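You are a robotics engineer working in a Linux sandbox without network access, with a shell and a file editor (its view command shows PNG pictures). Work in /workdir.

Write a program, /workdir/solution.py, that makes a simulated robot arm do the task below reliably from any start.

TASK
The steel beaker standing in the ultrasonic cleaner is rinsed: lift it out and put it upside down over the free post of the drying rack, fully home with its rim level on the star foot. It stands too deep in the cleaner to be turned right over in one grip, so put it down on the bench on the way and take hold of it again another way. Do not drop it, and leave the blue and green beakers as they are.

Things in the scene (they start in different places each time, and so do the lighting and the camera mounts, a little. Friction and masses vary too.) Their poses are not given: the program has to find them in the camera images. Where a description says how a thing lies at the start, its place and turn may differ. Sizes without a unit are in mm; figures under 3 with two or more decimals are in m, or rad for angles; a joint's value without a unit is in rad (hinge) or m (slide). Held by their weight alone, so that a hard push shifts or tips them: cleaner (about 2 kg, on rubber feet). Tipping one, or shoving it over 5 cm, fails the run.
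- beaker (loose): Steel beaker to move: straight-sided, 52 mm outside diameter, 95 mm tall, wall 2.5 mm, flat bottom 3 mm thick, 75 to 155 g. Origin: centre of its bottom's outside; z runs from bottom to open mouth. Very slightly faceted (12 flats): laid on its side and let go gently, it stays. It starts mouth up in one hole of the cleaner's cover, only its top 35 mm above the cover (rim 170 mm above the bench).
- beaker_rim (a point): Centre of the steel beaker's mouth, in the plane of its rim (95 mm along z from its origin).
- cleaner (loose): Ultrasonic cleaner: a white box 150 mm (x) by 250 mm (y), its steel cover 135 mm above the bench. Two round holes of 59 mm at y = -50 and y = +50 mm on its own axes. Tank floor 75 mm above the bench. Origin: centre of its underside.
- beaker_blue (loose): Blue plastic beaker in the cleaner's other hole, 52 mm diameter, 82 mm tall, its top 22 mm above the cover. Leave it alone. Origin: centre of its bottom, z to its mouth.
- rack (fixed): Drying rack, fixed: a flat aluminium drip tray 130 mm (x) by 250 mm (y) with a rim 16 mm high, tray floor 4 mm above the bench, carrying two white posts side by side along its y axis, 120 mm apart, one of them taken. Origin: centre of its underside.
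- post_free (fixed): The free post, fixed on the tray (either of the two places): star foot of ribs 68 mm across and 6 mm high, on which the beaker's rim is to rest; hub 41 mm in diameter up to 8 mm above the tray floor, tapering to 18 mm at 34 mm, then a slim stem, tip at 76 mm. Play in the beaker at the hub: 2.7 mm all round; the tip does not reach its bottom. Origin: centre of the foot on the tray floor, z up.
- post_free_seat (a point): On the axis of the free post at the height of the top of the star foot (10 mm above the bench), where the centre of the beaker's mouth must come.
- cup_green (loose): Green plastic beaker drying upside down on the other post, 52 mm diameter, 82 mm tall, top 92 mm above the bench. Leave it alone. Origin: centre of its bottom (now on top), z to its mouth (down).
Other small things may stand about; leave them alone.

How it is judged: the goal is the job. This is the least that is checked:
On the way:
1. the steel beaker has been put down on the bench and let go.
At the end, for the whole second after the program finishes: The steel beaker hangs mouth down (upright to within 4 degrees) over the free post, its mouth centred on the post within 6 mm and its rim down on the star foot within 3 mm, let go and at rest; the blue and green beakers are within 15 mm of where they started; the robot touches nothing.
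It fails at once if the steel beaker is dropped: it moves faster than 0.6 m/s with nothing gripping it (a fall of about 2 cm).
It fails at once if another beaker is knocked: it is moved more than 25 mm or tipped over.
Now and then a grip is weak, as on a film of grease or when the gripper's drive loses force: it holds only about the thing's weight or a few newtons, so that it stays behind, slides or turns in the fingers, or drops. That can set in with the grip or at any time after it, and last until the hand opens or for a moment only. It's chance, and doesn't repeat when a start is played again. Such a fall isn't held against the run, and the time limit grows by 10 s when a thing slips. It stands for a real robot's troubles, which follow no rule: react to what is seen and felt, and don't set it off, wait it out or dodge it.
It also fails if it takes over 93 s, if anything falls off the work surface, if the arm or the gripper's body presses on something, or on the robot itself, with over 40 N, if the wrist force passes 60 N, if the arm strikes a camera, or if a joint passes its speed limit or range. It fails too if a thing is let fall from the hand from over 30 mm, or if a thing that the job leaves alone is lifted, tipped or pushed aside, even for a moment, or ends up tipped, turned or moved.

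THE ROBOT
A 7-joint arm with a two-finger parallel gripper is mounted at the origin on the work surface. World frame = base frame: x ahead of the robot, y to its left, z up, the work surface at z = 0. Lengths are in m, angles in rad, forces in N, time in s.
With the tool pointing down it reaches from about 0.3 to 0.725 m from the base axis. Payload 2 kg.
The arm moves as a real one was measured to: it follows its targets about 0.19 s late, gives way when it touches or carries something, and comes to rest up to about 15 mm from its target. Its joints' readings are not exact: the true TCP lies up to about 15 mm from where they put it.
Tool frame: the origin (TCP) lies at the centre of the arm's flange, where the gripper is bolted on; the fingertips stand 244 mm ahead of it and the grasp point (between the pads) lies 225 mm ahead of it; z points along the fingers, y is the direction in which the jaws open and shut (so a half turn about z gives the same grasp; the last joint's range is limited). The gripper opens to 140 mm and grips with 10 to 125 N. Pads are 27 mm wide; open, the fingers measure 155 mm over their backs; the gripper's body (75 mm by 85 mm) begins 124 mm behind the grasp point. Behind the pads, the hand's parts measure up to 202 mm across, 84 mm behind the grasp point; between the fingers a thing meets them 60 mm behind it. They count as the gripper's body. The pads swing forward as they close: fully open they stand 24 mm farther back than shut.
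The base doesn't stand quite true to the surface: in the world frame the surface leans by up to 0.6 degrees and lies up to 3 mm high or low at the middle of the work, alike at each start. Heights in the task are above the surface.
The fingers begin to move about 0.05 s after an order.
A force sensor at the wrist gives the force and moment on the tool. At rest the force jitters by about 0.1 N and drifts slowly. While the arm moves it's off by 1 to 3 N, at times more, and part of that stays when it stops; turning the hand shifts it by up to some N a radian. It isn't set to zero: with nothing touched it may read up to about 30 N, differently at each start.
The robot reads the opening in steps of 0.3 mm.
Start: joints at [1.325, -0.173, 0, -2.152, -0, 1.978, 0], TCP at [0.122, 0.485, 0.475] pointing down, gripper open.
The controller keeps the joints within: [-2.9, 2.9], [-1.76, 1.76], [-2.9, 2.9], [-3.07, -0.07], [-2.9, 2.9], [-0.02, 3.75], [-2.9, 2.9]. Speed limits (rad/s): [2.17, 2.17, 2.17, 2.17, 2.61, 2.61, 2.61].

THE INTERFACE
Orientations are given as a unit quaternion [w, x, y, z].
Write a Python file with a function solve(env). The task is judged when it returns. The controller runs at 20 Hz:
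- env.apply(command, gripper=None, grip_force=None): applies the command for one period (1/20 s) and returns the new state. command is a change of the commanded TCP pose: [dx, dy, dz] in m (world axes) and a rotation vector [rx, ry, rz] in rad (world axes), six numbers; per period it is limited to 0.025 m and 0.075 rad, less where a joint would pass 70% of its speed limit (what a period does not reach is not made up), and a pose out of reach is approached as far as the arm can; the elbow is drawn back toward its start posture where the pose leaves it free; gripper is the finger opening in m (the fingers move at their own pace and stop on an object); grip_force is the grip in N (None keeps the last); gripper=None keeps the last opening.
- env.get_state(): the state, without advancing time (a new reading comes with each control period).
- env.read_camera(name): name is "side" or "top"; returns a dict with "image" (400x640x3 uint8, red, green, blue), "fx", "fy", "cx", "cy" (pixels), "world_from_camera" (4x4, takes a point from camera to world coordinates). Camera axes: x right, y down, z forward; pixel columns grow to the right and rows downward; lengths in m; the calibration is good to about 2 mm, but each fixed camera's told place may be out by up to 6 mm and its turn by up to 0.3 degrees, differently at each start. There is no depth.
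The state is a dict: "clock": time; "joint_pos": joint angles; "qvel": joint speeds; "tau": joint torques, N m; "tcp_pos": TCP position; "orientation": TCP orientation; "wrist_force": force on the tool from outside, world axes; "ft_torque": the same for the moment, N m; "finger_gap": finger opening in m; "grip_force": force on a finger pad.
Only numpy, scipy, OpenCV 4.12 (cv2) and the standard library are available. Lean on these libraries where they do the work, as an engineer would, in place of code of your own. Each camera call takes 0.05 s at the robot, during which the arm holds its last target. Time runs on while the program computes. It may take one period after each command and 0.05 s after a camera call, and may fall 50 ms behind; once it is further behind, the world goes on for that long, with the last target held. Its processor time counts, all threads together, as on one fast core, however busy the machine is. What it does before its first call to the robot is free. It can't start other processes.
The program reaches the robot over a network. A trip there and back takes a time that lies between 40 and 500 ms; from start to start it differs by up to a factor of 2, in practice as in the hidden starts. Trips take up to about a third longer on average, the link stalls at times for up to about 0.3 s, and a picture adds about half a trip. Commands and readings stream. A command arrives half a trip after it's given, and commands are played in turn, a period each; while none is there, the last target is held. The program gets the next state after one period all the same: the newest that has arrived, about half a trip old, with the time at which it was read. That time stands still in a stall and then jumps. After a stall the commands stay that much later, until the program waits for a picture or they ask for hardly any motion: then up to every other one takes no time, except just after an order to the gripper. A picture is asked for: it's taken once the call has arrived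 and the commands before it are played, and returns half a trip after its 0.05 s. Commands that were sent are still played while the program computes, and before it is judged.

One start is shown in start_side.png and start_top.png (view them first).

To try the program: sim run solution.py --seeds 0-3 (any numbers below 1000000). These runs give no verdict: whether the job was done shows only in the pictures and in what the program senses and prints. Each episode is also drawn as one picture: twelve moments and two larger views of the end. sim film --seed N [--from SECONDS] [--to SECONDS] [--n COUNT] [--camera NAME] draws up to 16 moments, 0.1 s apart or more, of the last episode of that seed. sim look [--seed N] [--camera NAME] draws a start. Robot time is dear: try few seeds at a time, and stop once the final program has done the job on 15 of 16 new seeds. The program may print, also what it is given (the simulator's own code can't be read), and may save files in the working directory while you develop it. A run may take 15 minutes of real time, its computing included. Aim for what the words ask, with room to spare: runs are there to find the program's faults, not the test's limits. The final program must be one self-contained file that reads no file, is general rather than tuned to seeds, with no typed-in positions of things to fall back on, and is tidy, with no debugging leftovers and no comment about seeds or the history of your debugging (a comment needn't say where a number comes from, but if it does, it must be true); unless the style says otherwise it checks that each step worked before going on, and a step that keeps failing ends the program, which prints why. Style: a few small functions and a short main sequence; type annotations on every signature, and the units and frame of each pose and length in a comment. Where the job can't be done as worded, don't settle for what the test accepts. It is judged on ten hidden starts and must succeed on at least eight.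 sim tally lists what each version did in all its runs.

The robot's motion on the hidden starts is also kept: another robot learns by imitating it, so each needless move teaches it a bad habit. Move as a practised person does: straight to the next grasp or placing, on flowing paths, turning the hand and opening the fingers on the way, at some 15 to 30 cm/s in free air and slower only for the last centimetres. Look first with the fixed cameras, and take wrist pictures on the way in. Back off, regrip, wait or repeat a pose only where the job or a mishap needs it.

View /workdir/start_side.png

View /workdir/start_top.png

```bash
cd /workdir; ls -la; sim --help; sim run --help; sim look --help; sim film --help; nproc; python -V
```

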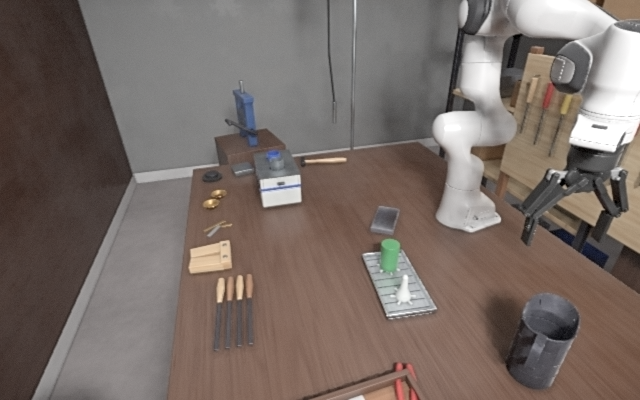

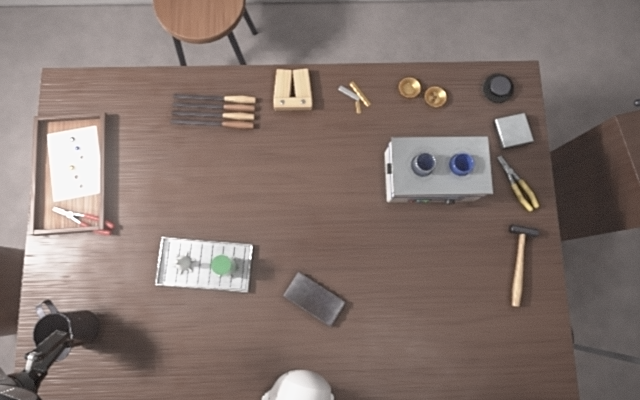

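```text
total 660
drwxr-xr-x  3 agent agent   4096 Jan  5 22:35 .
drwxr-xr-x 23 root  root    4096 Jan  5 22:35 ..
drwxr-xr-x  2 agent agent   4096 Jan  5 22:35 pics
-rw-r--r--  1 agent agent 330431 Jan  1  1970 start_side.png
-rw-r--r--  1 agent agent 328771 Jan  1  1970 start_top.png
usage: sim [-h] {run,look,film,tally} ...

positional arguments:
  {run,look,film,tally}

options:
  -h, --help            show this help message and exit
usage: sim run [-h] [--seeds SEEDS] [--film] program

positional arguments:
  program

options:
  -h, --help     show this help message and exit
  --seeds SEEDS
  --film
usage: sim look [-h] [--seed SEED] [--camera CAMERA]

options:
  -h, --help       show this help message and exit
  --seed SEED
  --camera CAMERA
usage: sim film [-h] [--seed SEED] [--from START] [--to STOP] [--n N]
                [--camera CAMERA]

options:
  -h, --help       show this help message and exit
  --seed SEED
  --from START
  --to STOP
  --n N
  --camera CAMERA
4
Python 3.13.15
```

```bash
cd /workdir; for s in 0 1 2 3 4 5; do sim look --seed $s; done; ls -la pics; sim tally; python -c "import mujoco" ; pip list 2>/dev/null
```

```text
picture: /workdir/pics/look_1.png
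picture: /workdir/pics/look_2.png
picture: /workdir/pics/look_3.png
picture: /workdir/pics/look_4.png
picture: /workdir/pics/look_5.png
picture: /workdir/pics/look_6.png
total 1948
drwxr-xr-x 2 agent agent   4096 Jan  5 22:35 .
drwxr-xr-x 3 agent agent   4096 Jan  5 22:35 ..
-rw-r--r-- 1 agent agent 327368 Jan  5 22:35 look_1.png
-rw-r--r-- 1 agent agent 331441 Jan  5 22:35 look_2.png
-rw-r--r-- 1 agent agent 324252 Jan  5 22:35 look_3.png
-rw-r--r-- 1 agent agent 333872 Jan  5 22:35 look_4.png
-rw-r--r-- 1 agent agent 322225 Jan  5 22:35 look_5.png
-rw-r--r-- 1 agent agent 337688 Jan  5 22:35 look_6.png
no runs yet
```

```bash
cd /workdir; mkdir -p looks; rm pics/*; for s in $(seq 0 23); do for c in top side; do p=$(sim look --seed $s --camera $c | awk '{print $2}'); mv $p looks/${c}_$s.png; done; done
python -c "
import cv2,numpy as np
for c in ['top','side']:
  for k in range(2):
    ims=[cv2.imread(f'looks/{c}_{s}.png') for s in range(12*k,12*k+12)]
    print(ims[0].shape)
    cv2.imwrite(f'looks/m_{c}{k}.png',np.vstack([np.hstack(ims[i*3:i*3+3]) for i in range(4)]))
"; python -c "import mujoco; print(mujoco.__version__)"; python -c "import matplotlib"
```

View /workdir/looks/m_top0.png

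View /workdir/looks/m_side0.png

View /workdir/looks/m_top1.png

```text
(400, 640, 3)
(400, 640, 3)
(400, 640, 3)
(400, 640, 3)
3.10.0
Traceback (most recent call last):
  File "<string>", line 1, in <module>
    import matplotlib
ModuleNotFoundError: No module named 'matplotlib'
```

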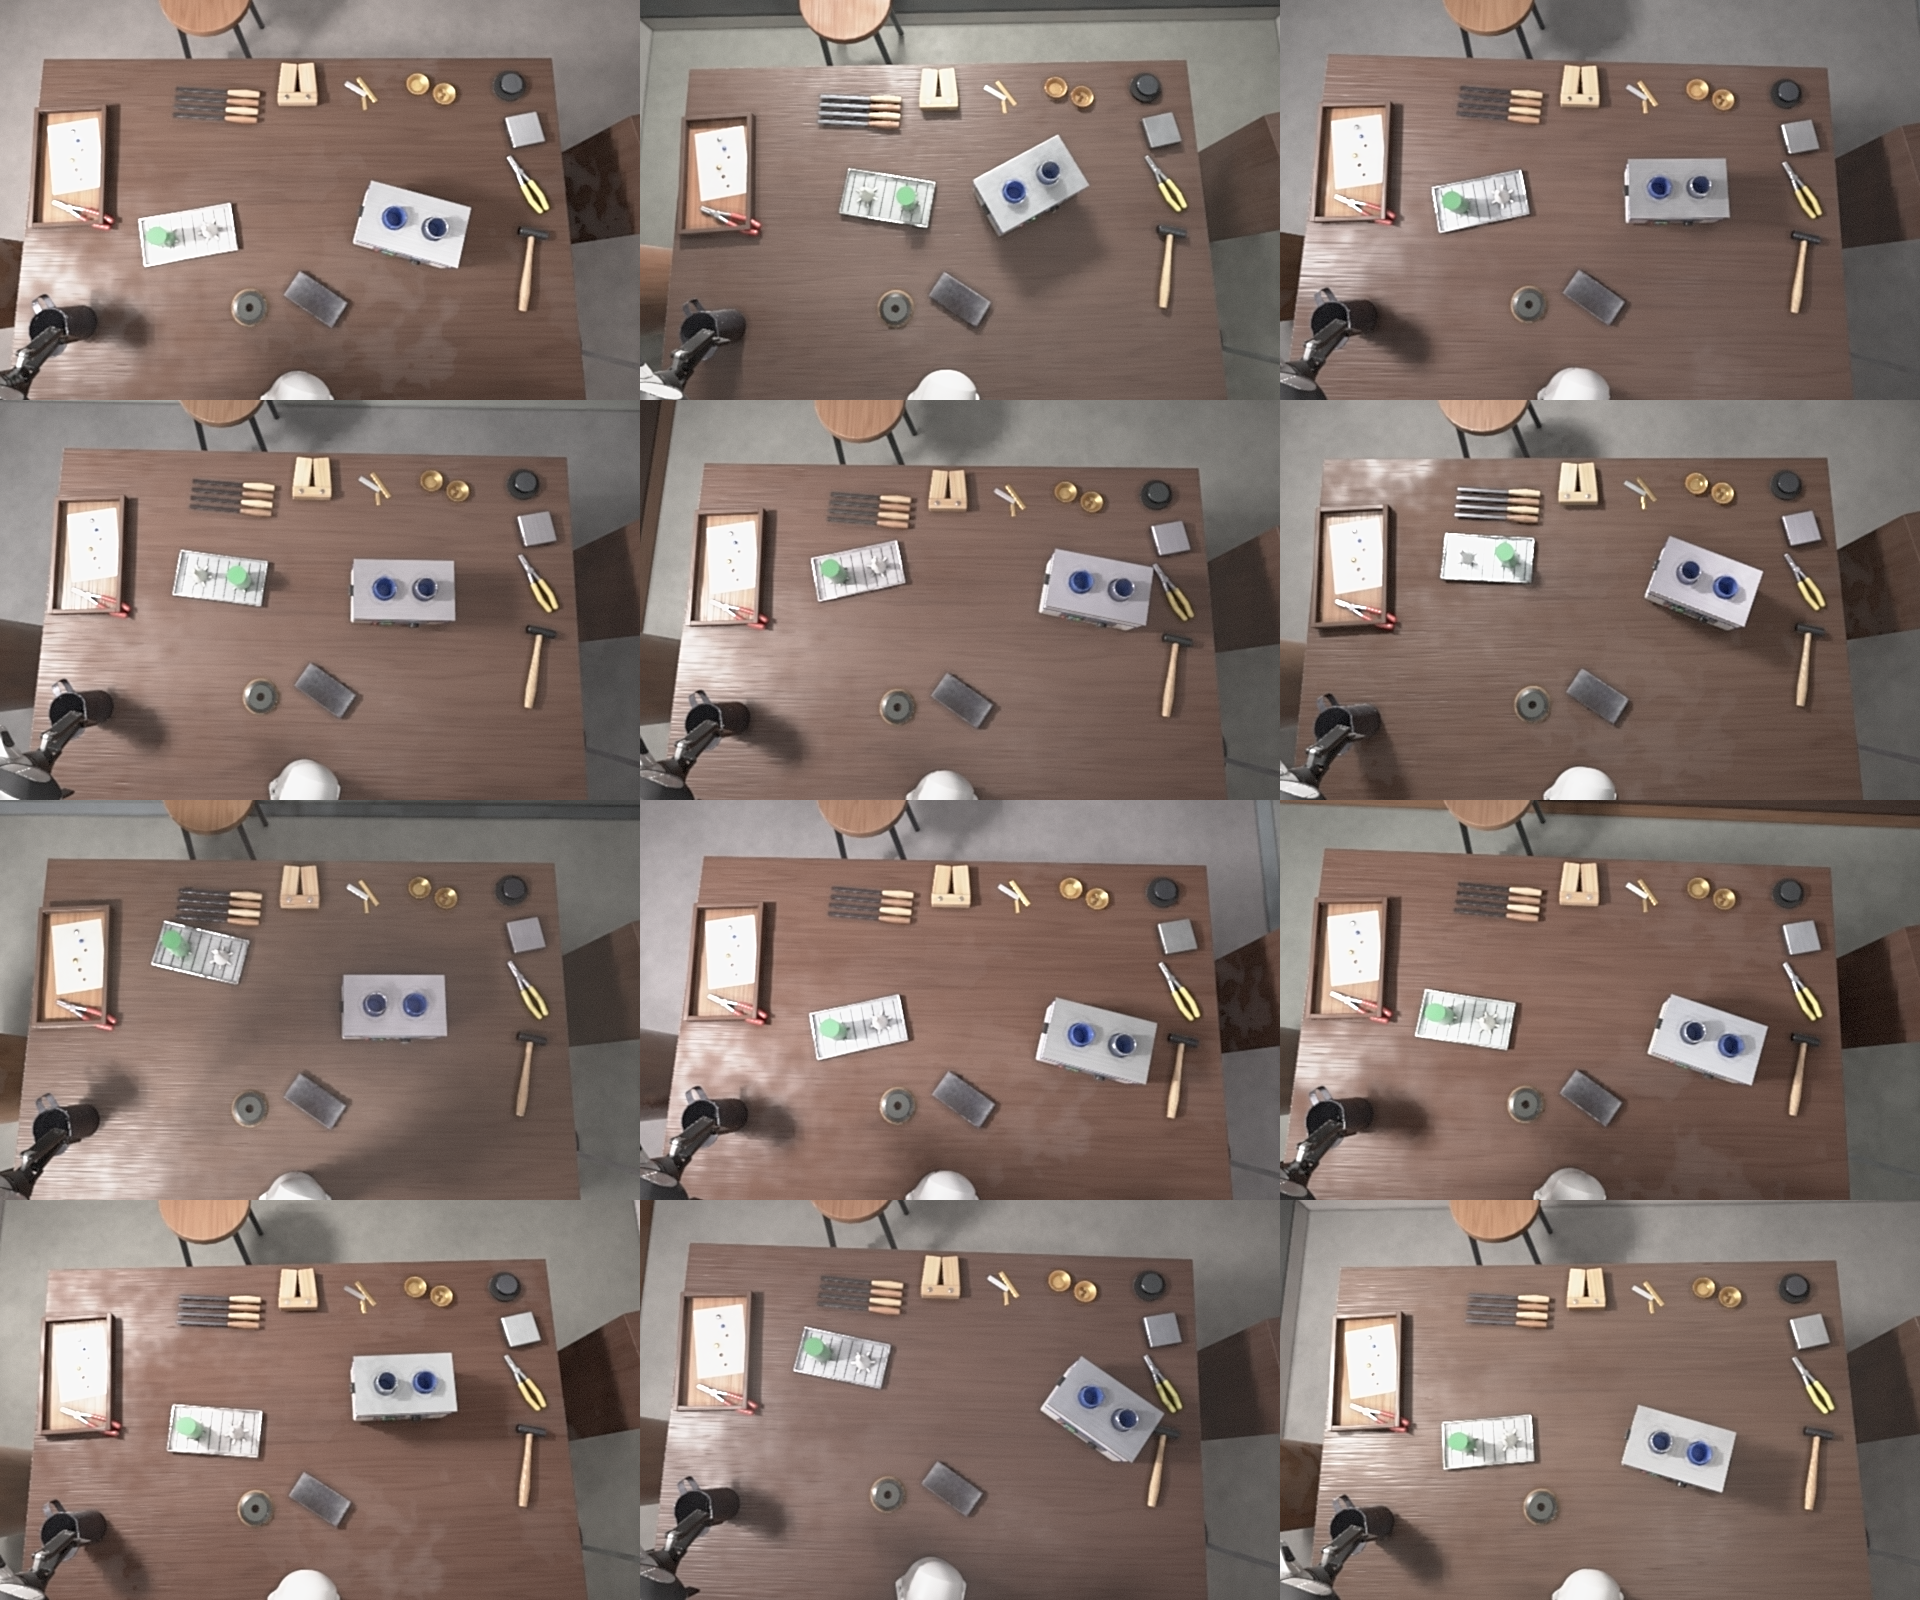

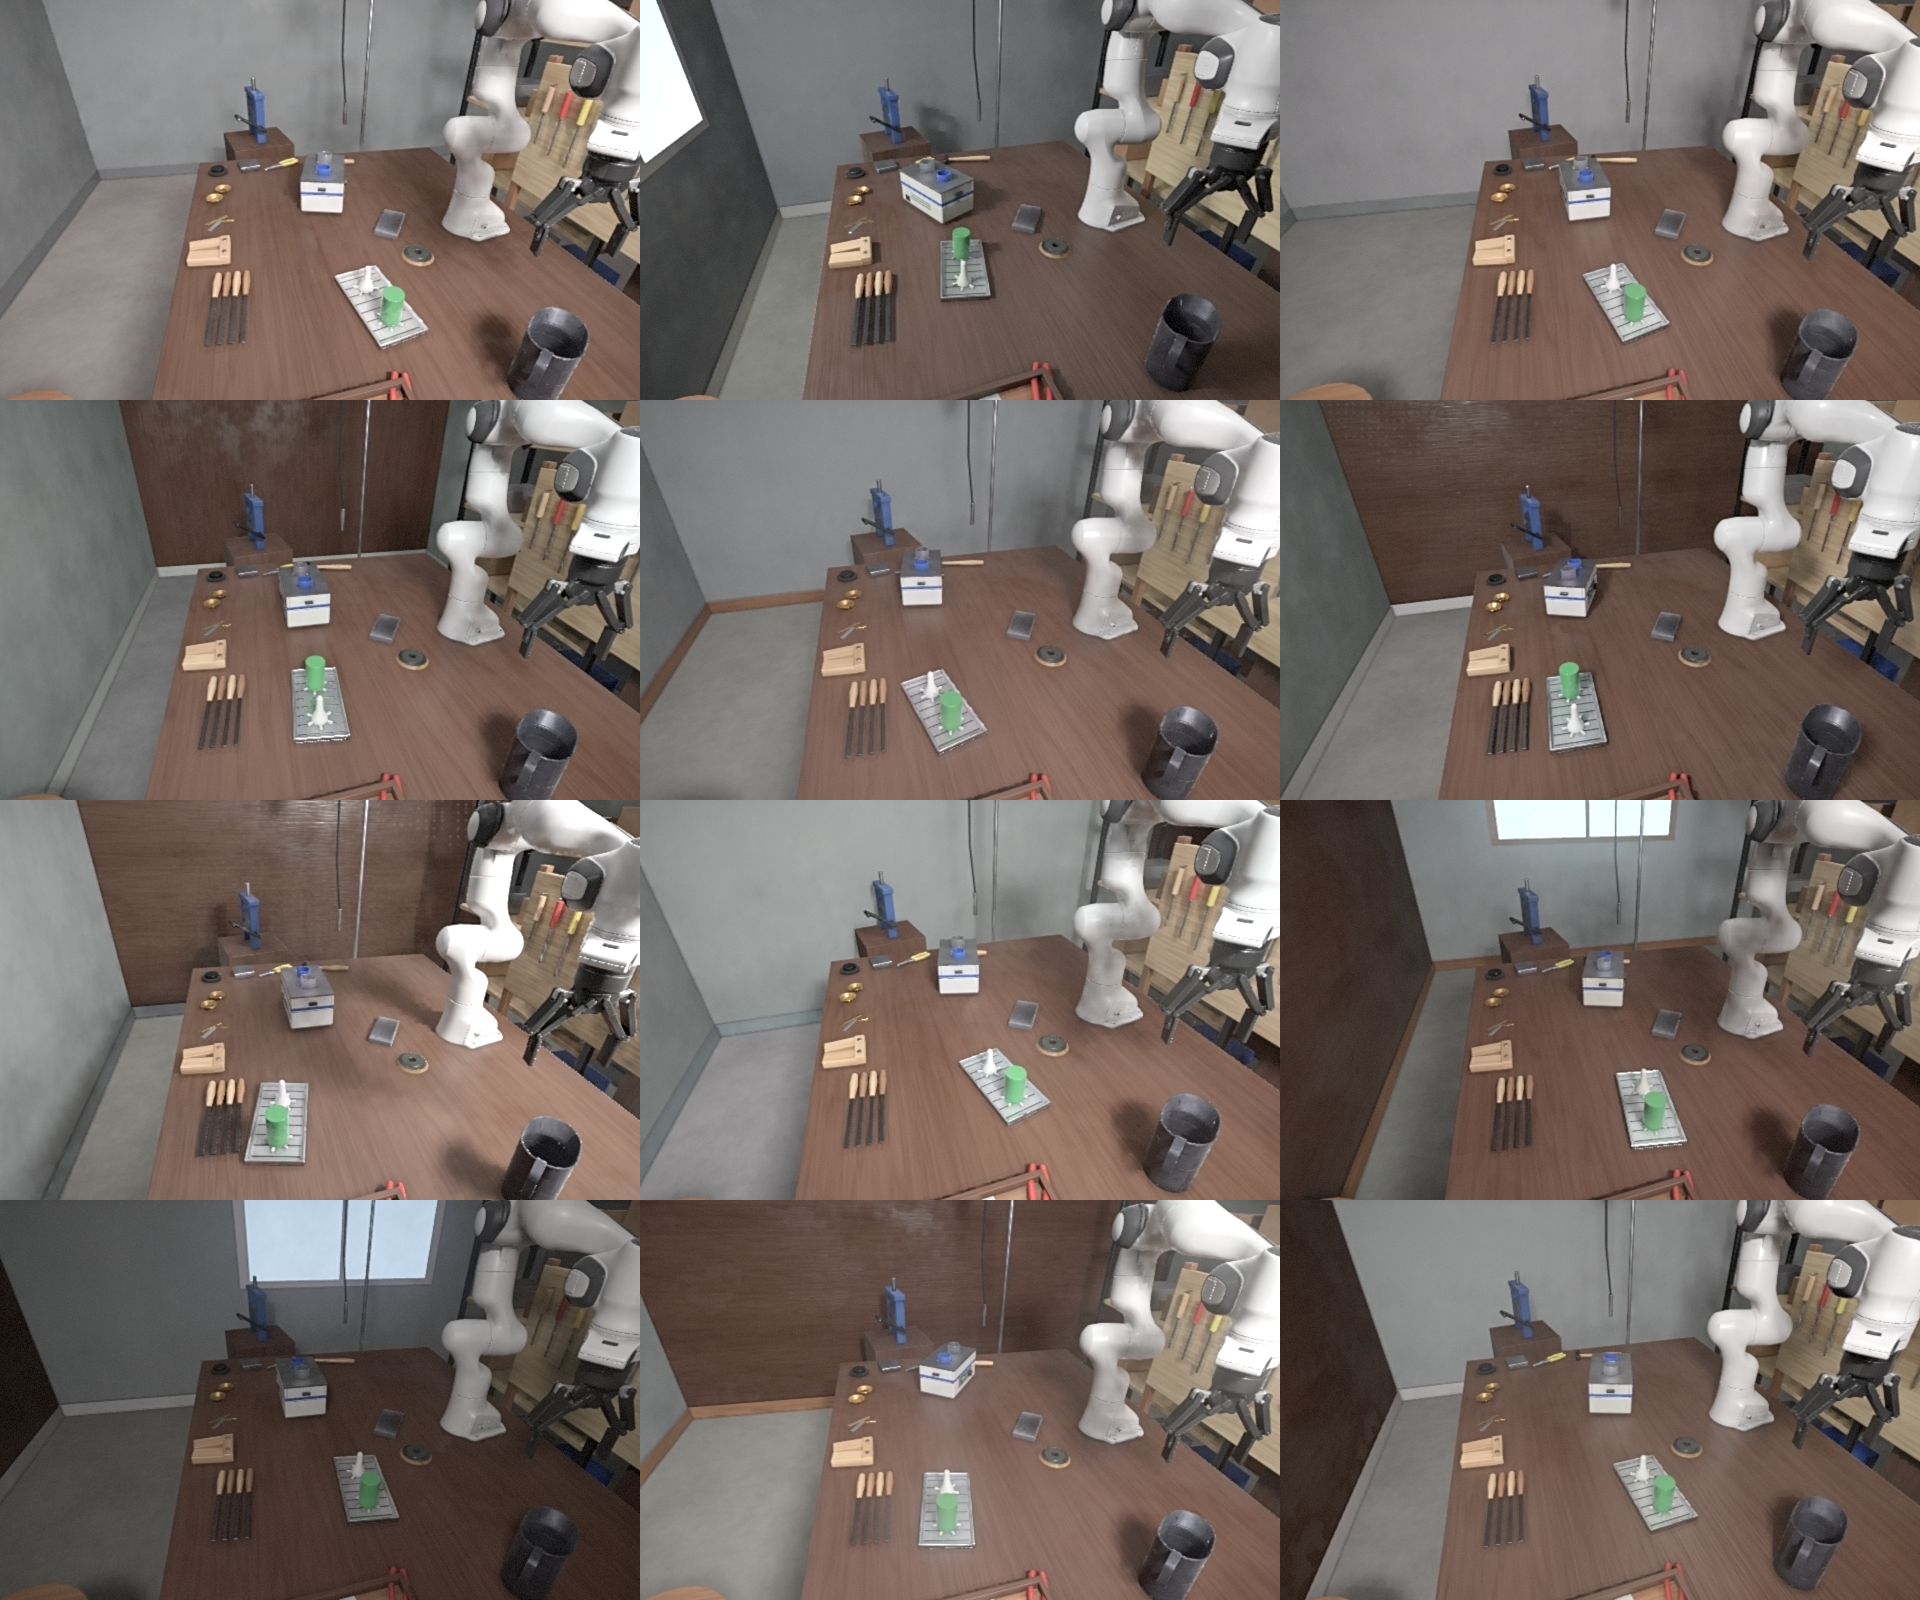

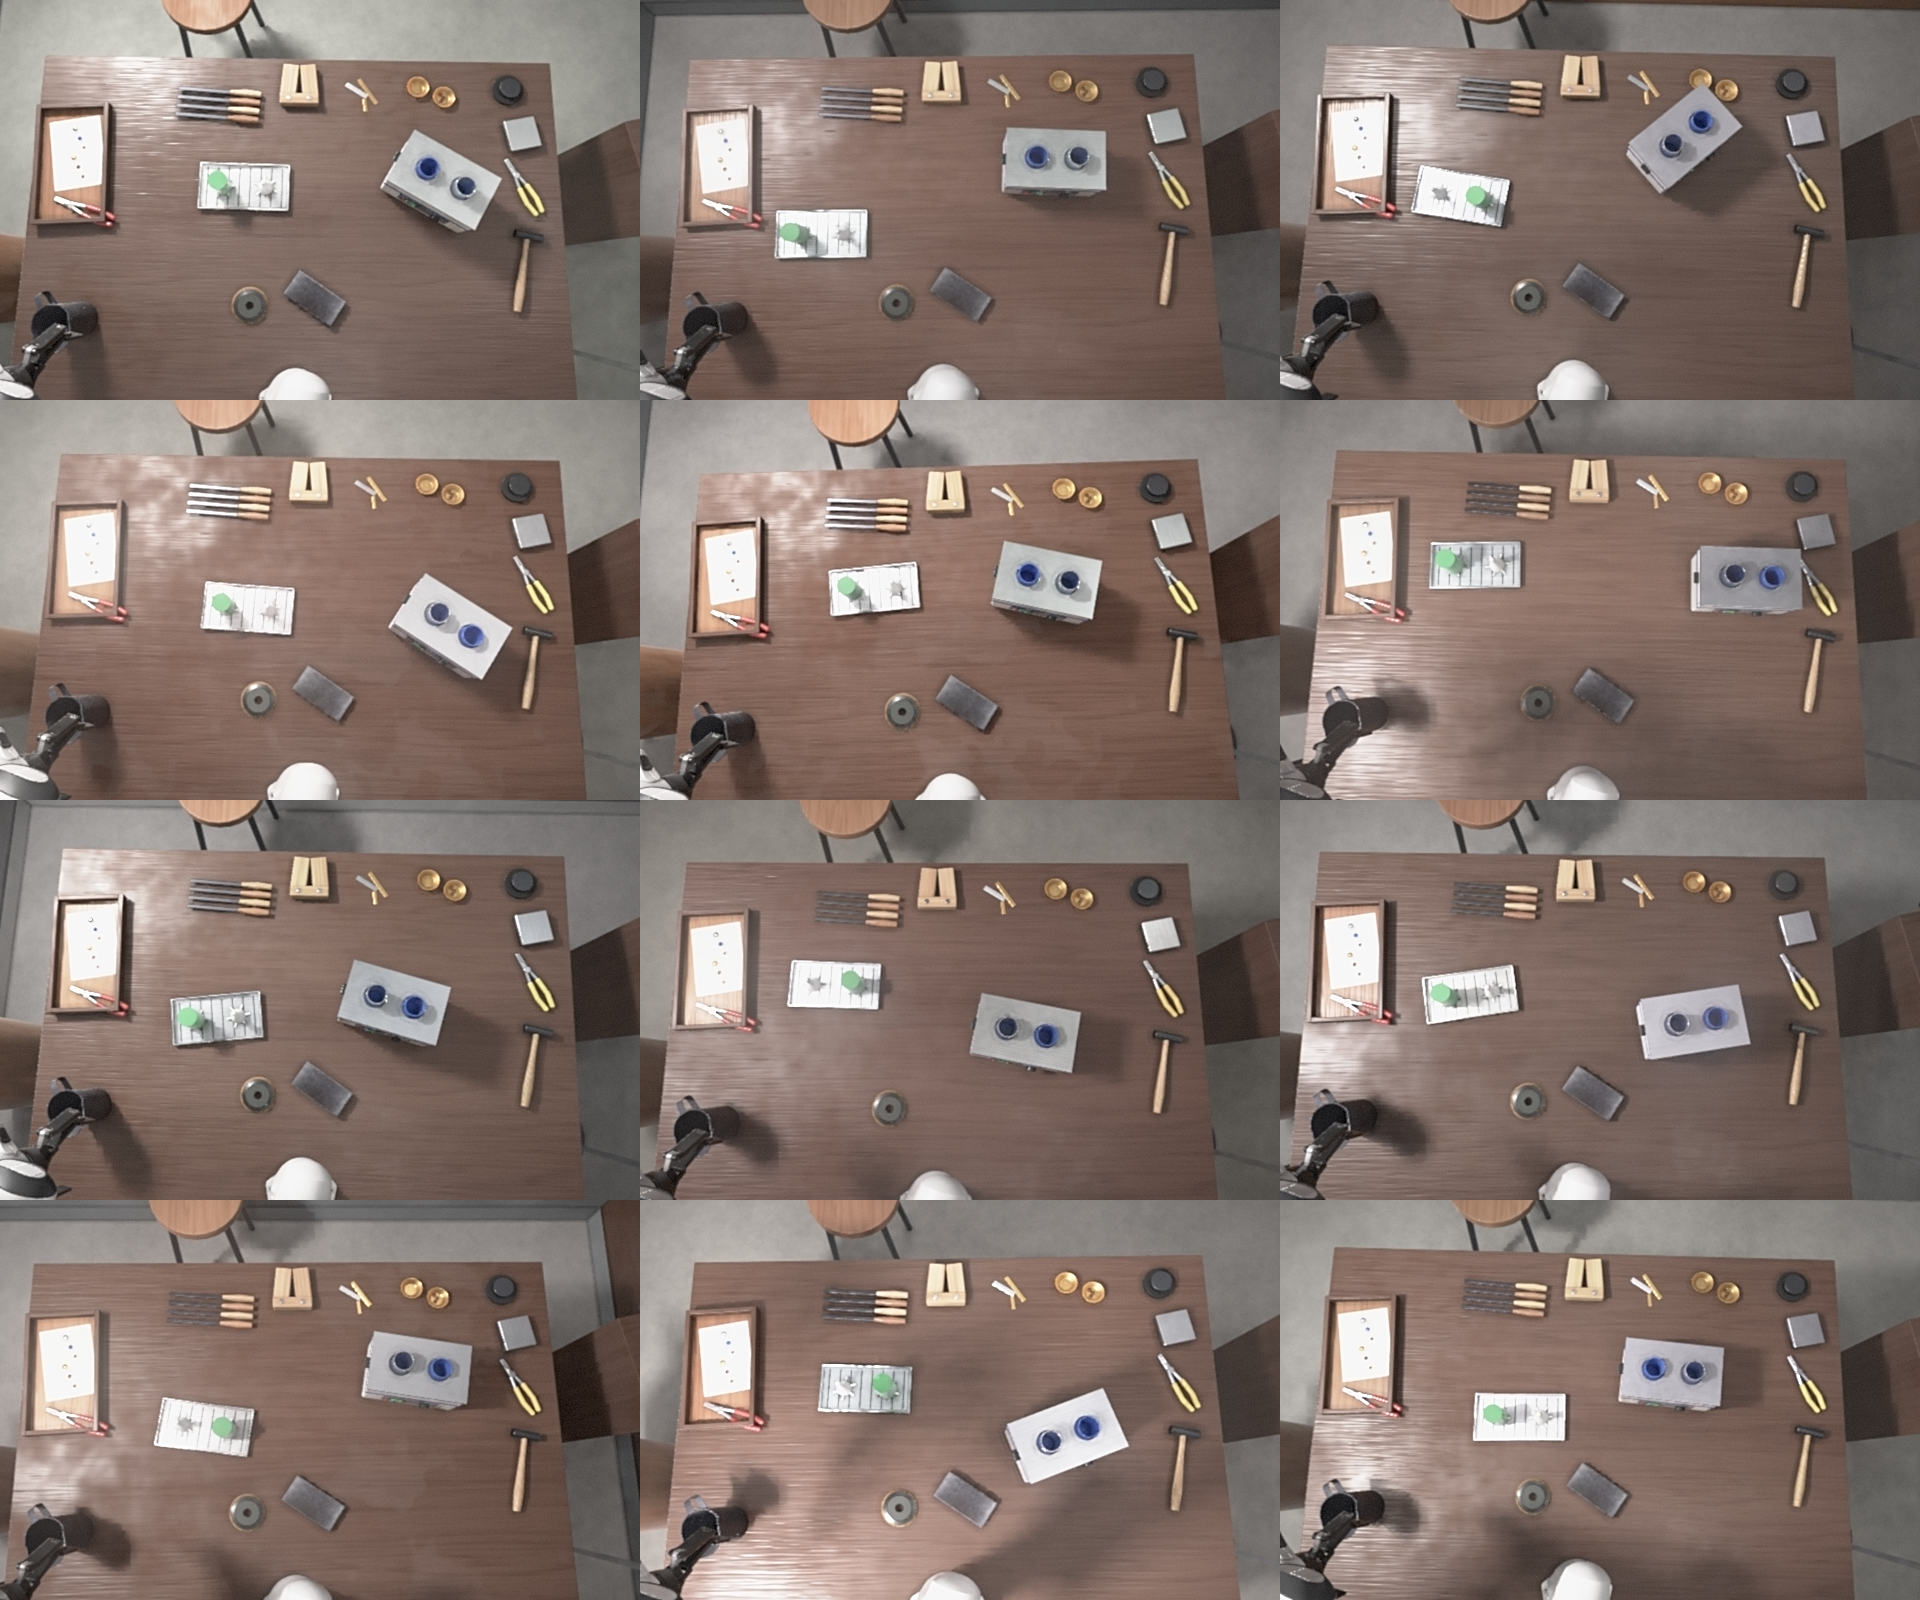

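```bash
cd /workdir; mkdir -p dev data; cat > dev/probe0.py <<'E'
import numpy as np, pickle, time
def solve(env):
    np.set_printoptions(precision=4,suppress=True)
    s=env.get_state(); print(s)
    d={}
    for c in ('top','side'):
        d[c]=env.read_camera(c); print({k:v for k,v in d[c].items() if k!='image'}); print(env.get_state()['clock'])
    pickle.dump(d,open('/workdir/data/start0.pkl','wb'))
E
sim run dev/probe0.py --seeds 0
python -c "
import cv2,numpy as np
o=[]
for s,(x,y),(a,b) in [(0,(412,222),(188,235)),(1,(390,185),(248,198)),(5,(425,182),(208,158))]:
  im=cv2.imread(f'looks/top_{s}.png')
  o.append(np.vstack([cv2.resize(im[q-50:q+50,p-65:p+65],None,fx=5,fy=5,interpolation=cv2.INTER_CUBIC) for p,q in [(x,y),(a,b)]]))
cv2.imwrite('looks/z.png',np.hstack(o))
"
```

View /workdir/looks/z.png

```text
seed 0: ran (1.54 s)
  peaks (forces smoothed over 0.04 s; joint_speed as a share of its limit): {'wrist_N': 0.09, 'joint_speed': 0.0}
  printed:
    {'clock': 0.0, 'joint_pos': array([ 1.325 , -0.1742, -0.0003, -2.151 , -0.    ,  1.9786,  0.    ]), 'qvel': array([-0.0023, -0.001 , -0.0018,  0.0005,  0.001 ,  0.004 ,  0.0003]), 'tau': array([ -0.0675, -24.9393,  -0.2272,  23.7181,   0.6545,   2.4962,
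            -0.0399]), 'tcp_pos': array([0.1219, 0.485 , 0.4759]), 'orientation': array([-0.0006,  0.7886,  0.6149,  0.0007]), 'wrist_force': array([  7.2818,  13.9714, -23.4005]), 'ft_torque': array([ 0.3686, -0.46  , -0.1617]), 'grip_force': 0.0, 'finger_gap': 0.139988}
    {'fx': 459.04944251058987, 'fy': 459.04944251058987, 'cx': 315.28973696429705, 'cy': 201.5698712141034, 'world_from_camera': array([[-0.0073, -0.9856,  0.1689,  0.3076],
           [-0.9999,  0.0055, -0.0107, -0.0354],
           [ 0.0096, -0.169 , -0.9856,  1.2572],
           [ 0.    ,  0.    ,  0.    ,  1.    ]])}
    0.0917
    {'fx': 357.1549988324906, 'fy': 357.1549988324906, 'cx': 320.18655703922093, 'cy': 201.66687333813985, 'world_from_camera': array([[-0.9775,  0.0833, -0.1937,  0.7265],
           [ 0.2098,  0.4779, -0.853 ,  0.9294],
           [ 0.0215, -0.8744, -0.4846,  0.672 ],
           [ 0.    ,  0.    ,  0.    ,  1.    ]])}
    0.225
1 run
```

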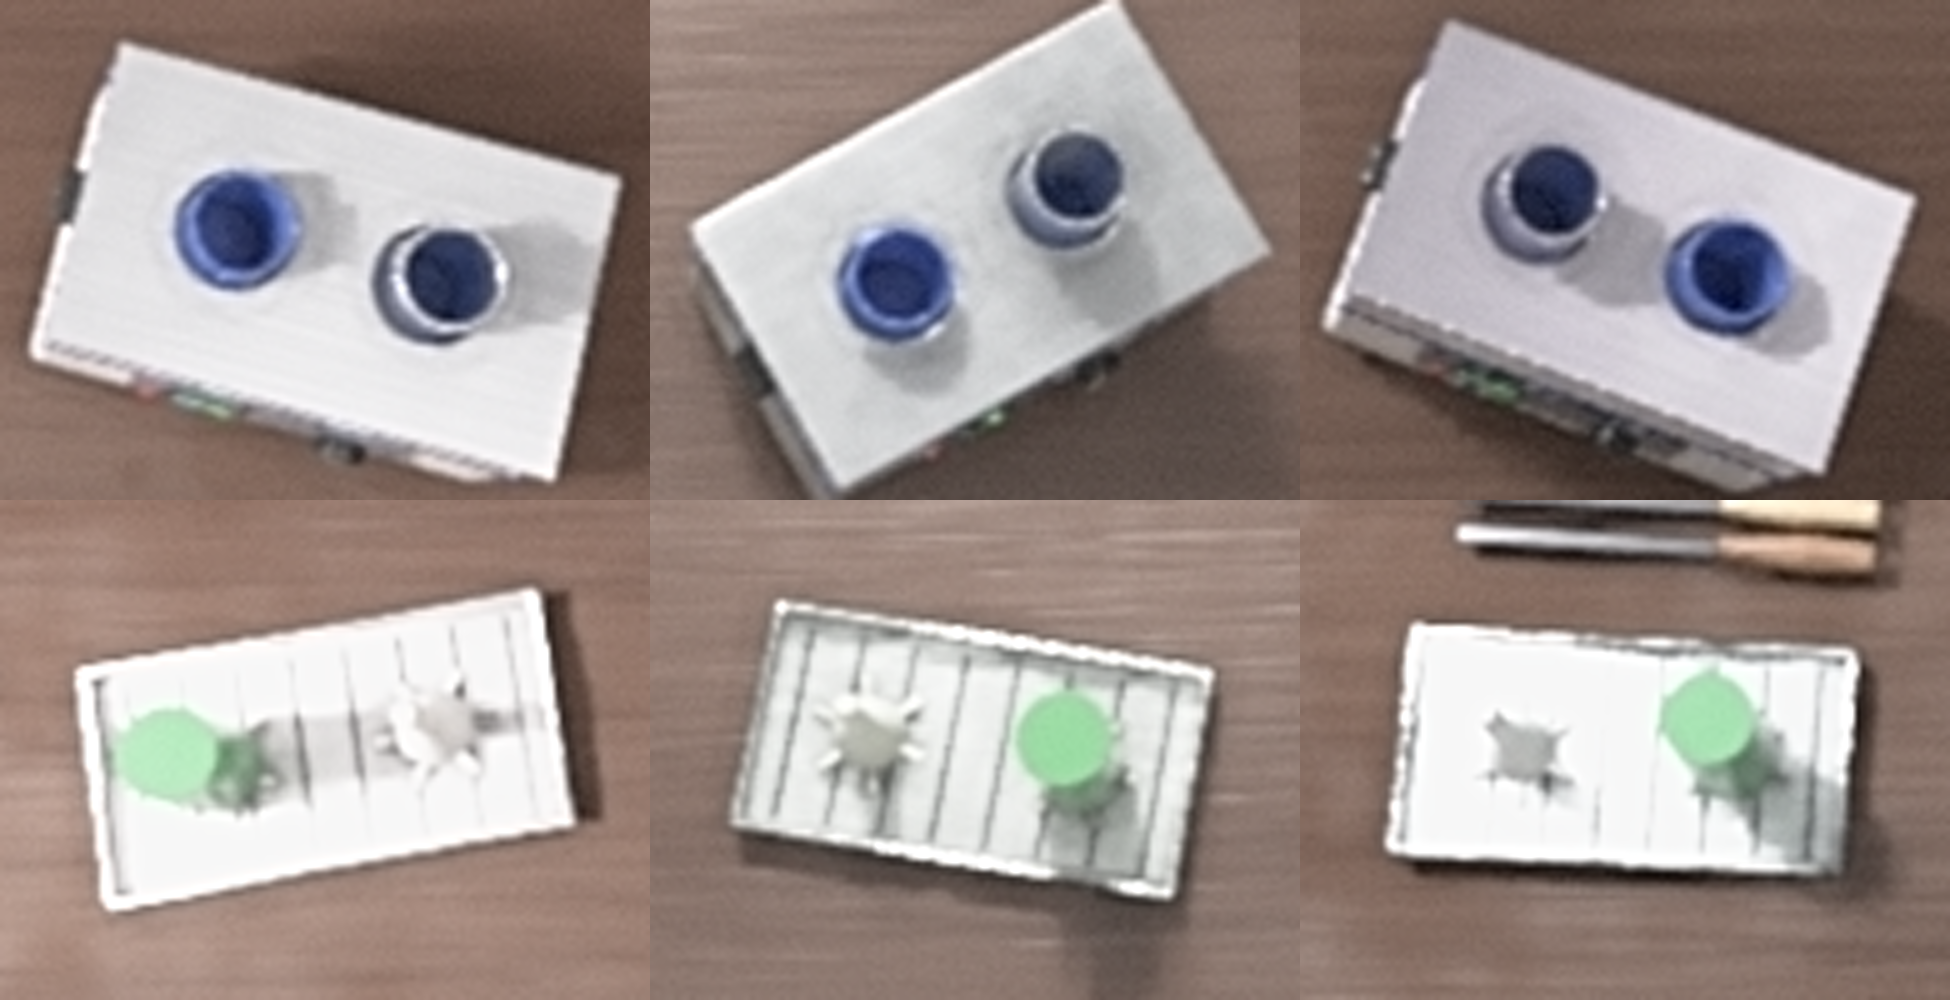

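```bash
cd /workdir; cat > dev/kin.py <<'E'
import numpy as np
from scipy.spatial.transform import Rotation as Rot
A=[0,0,0,.0825,-.0825,0,.088]; D=[.333,0,.316,0,.384,0,.107]; AL=np.array([0,-1,1,1,-1,1,1])*np.pi/2
Q0=np.array([1.325,-.173,0,-2.152,0,1.978,0])
LO=np.array([-2.9,-1.76,-2.9,-3.07,-2.9,-.02,-2.9]);HI=np.array([2.9,1.76,2.9,-.07,2.9,3.75,2.9])
def frames(q):
    T=np.eye(4);o=[]
    for a,d,al,t in zip(A,D,AL,q):
        ca,sa,c,s=np.cos(al),np.sin(al),np.cos(t),np.sin(t)
        T=T@np.array([[c,-s,0,a],[s*ca,c*ca,-sa,-d*sa],[s*sa,c*sa,ca,d*ca],[0,0,0,1]]);o.append(T)
    return np.array(o)
def jac(F):
    z=F[:,:3,2];return np.vstack([np.cross(z,F[-1,:3,3]-F[:,:3,3]).T,z.T])
def ik(q,p,R,n=6):
    for i in range(n):
        F=frames(q);J=jac(F)
        e=np.r_[p-F[-1,:3,3],Rot.from_matrix(R@F[-1,:3,:3].T).as_rotvec()]
        Jp=J.T@np.linalg.inv(J@J.T+1e-4*np.eye(6))
        q=np.clip(q+Jp@e+(np.eye(7)-Jp@J)@(Q0-q)*.02,LO,HI)
    return q,np.linalg.norm(e)
def tool(yaw,tilt):
    # jaw axis at azimuth yaw; tilt about jaw axis
    y=np.array([np.cos(yaw),np.sin(yaw),0]);z=np.array([0,0,-1.]);R=np.c_[np.cross(y,z),y,z]
    return Rot.from_rotvec(y*tilt).as_matrix()@R
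def go(q,g,R,n=40):
    F=frames(q)[-1];R0=F[:3,:3];g0=F[:3,3]+.225*R0[:,2];rv=Rot.from_matrix(R@R0.T).as_rotvec();m=9
    for s in np.linspace(0,1,n):
        Rs=Rot.from_rotvec(rv*s).as_matrix()@R0
        q,e=ik(q,g0+(g-g0)*s-.225*Rs[:,2],Rs,3);m=min(m,np.min(np.minimum(q-LO,HI-q)))
    return q,e,m
if __name__=='__main__':
    np.set_printoptions(precision=2,suppress=True)
    print(frames(Q0)[-1])
    r=np.radians
    for sg in (1,-1):
      for c,cy,k in [((.45,-.35),-.6,(.42,.15)),((.65,-.3),.6,(.66,.33)),((.45,-.15),.4,(.45,.35)),((.6,-.4),-.5,(.65,.15))]:
        q=Q0;print('sg',sg,c,cy,k, 'fingers',tool(0,sg*r(45))[:,2])
        for g,R in [((*c,.17),tool(cy,sg*r(45))),((.55,0,.026),tool(0,-sg*r(45))),((.55,0,.026),tool(0,sg*r(45))),((*k,.08),tool(0,-sg*r(45)))]:
            q,e,m=go(q,np.array(g),R);print('  ',q,round(e,3),round(m,2))
E
python dev/kin.py
python - <<'E'
import pickle,numpy as np
d=pickle.load(open('/workdir/data/start0.pkl','rb'));c=d['top']
def bp(u,v,z):
    T=c['world_from_camera'];r=T[:3,:3]@[(u-c['cx'])/c['fx'],(v-c['cy'])/c['fy'],1];return (T[:3,3]+r*(z-T[2,3])/r[2]).round(3)
for n,a in dict(steel=(437,227,.17),blue=(395,217,.157),green=(156,235,.092),post=(209,230,.01),phone=(316,298,0),disc=(249,307,0),jug=(70,322,0),peg=(298,105,0),files=(262,122,0),edge=(300,58,0),l=(20,250,0),r=(570,250,0)).items(): print(n,bp(*a))
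E
```

```text
[[ 0.24  0.97 -0.    0.12]
 [ 0.97 -0.24 -0.    0.48]
 [-0.    0.   -1.    0.47]
 [ 0.    0.    0.    1.  ]]
sg 1 (0.45, -0.35) -0.6 (0.42, 0.15) fingers [ 0.    0.71 -0.71]
   [ 1.   -1.21 -1.65 -1.84 -0.44  1.87 -1.51] 0.0 0.06
   [ 2.61 -0.9  -2.08 -1.91 -1.37  1.48 -0.45] 0.0 0.29
   [ 1.61 -1.41 -1.82 -1.98 -0.69  2.07 -1.49] 0.0 0.29
   [ 2.83 -0.76 -1.96 -2.01 -1.05  1.38 -0.22] 0.0 0.07
sg 1 (0.65, -0.3) 0.6 (0.66, 0.33) fingers [ 0.    0.71 -0.71]
   [ 2.9  -0.75  2.68 -0.07  2.79  1.32  2.9 ] 0.579 0.0
   [ 2.9  -1.63 -1.25 -0.07 -1.2   2.43 -2.9 ] 1.328 0.0
   [ 2.9  -1.54 -1.53 -0.07 -1.39  0.89 -2.79] 1.148 0.0
   [ 2.9  -1.33 -1.55 -0.07 -1.7   2.26 -2.29] 1.198 0.0
sg 1 (0.45, -0.15) 0.4 (0.45, 0.35) fingers [ 0.    0.71 -0.71]
   [ 1.54 -1.17 -1.69 -1.64 -0.45  1.39 -1.96] 0.0 0.27
   [ 2.61 -0.91 -2.08 -1.91 -1.37  1.47 -0.45] 0.0 0.29
   [ 1.61 -1.41 -1.82 -1.98 -0.69  2.07 -1.49] 0.0 0.3
   [ 2.9  -1.3  -1.76 -1.39 -1.35  0.92 -0.1 ] 0.43 0.0
sg 1 (0.6, -0.4) -0.5 (0.65, 0.15) fingers [ 0.    0.71 -0.71]
   [ 1.7  -1.33 -1.78 -0.93 -0.47  1.56 -1.61] 0.0 0.2
   [ 2.6  -0.93 -2.06 -1.91 -1.39  1.46 -0.45] 0.0 0.3
   [ 1.61 -1.41 -1.82 -1.98 -0.69  2.07 -1.49] 0.0 0.31
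   [ 2.9  -1.24 -1.97 -1.17 -1.55  1.13 -0.65] 0.201 0.0
sg -1 (0.45, -0.35) -0.6 (0.42, 0.15) fingers [ 0.   -0.71 -0.71]
   [ 0.44  0.4  -0.81 -1.96 -0.52  1.97 -1.06] 0.0 0.55
   [-0.11  0.55 -0.27 -1.95  0.93  1.91 -2.53] 0.0 0.37
   [ 0.81  0.58 -0.49 -1.99 -0.56  2.13 -0.82] 0.0 0.37
   [ 0.53  0.04 -0.63 -2.55  1.04  2.15 -2.47] 0.0 0.43
sg -1 (0.65, -0.3) 0.6 (0.66, 0.33) fingers [ 0.   -0.71 -0.71]
   [ 0.46  0.31 -0.86 -2.16 -1.04  2.88 -1.52] 0.0 0.53
   [-0.16  0.54 -0.22 -1.95  0.91  1.93 -2.52] 0.0 0.38
   [ 0.81  0.58 -0.49 -1.99 -0.56  2.13 -0.82] 0.0 0.38
   [ 0.1   0.64  0.13 -1.68  0.94  2.24 -2.01] 0.0 0.89
sg -1 (0.45, -0.15) 0.4 (0.45, 0.35) fingers [ 0.   -0.71 -0.71]
   [ 0.68 -0.4  -0.61 -2.7  -1.3   2.13 -1.  ] 0.0 0.35
   [ 0.02  0.58 -0.43 -1.94  1.    1.85 -2.56] 0.0 0.34
   [ 0.82  0.59 -0.5  -1.99 -0.55  2.13 -0.83] 0.0 0.34
   [ 0.6   0.17 -0.21 -2.39  1.35  2.37 -2.3 ] 0.0 0.6
sg -1 (0.6, -0.4) -0.5 (0.65, 0.15) fingers [ 0.   -0.71 -0.71]
   [ 0.15  0.82 -0.65 -1.3  -0.33  1.87 -1.31] 0.0 0.64
   [-0.2   0.54 -0.18 -1.95  0.89  1.94 -2.51] 0.0 0.39
   [ 0.81  0.58 -0.48 -1.99 -0.56  2.13 -0.82] 0.0 0.39
   [-0.04  0.58 -0.05 -1.73  0.93  2.01 -2.2 ] 0.0 0.7
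steel [ 0.431 -0.337  0.17 ]
blue [ 0.457 -0.24   0.157]
green [0.424 0.356 0.092]
post [0.444 0.241 0.01 ]
phone [ 0.261 -0.049  0.   ]
disc [0.238 0.13  0.   ]
jug [0.203 0.602 0.   ]
peg [ 0.806 -0.001  0.   ]
files [0.755 0.102 0.   ]
edge [ 0.951 -0.007  0.   ]
l [0.394 0.753 0.   ]
r [ 0.384 -0.747  0.   ]
```

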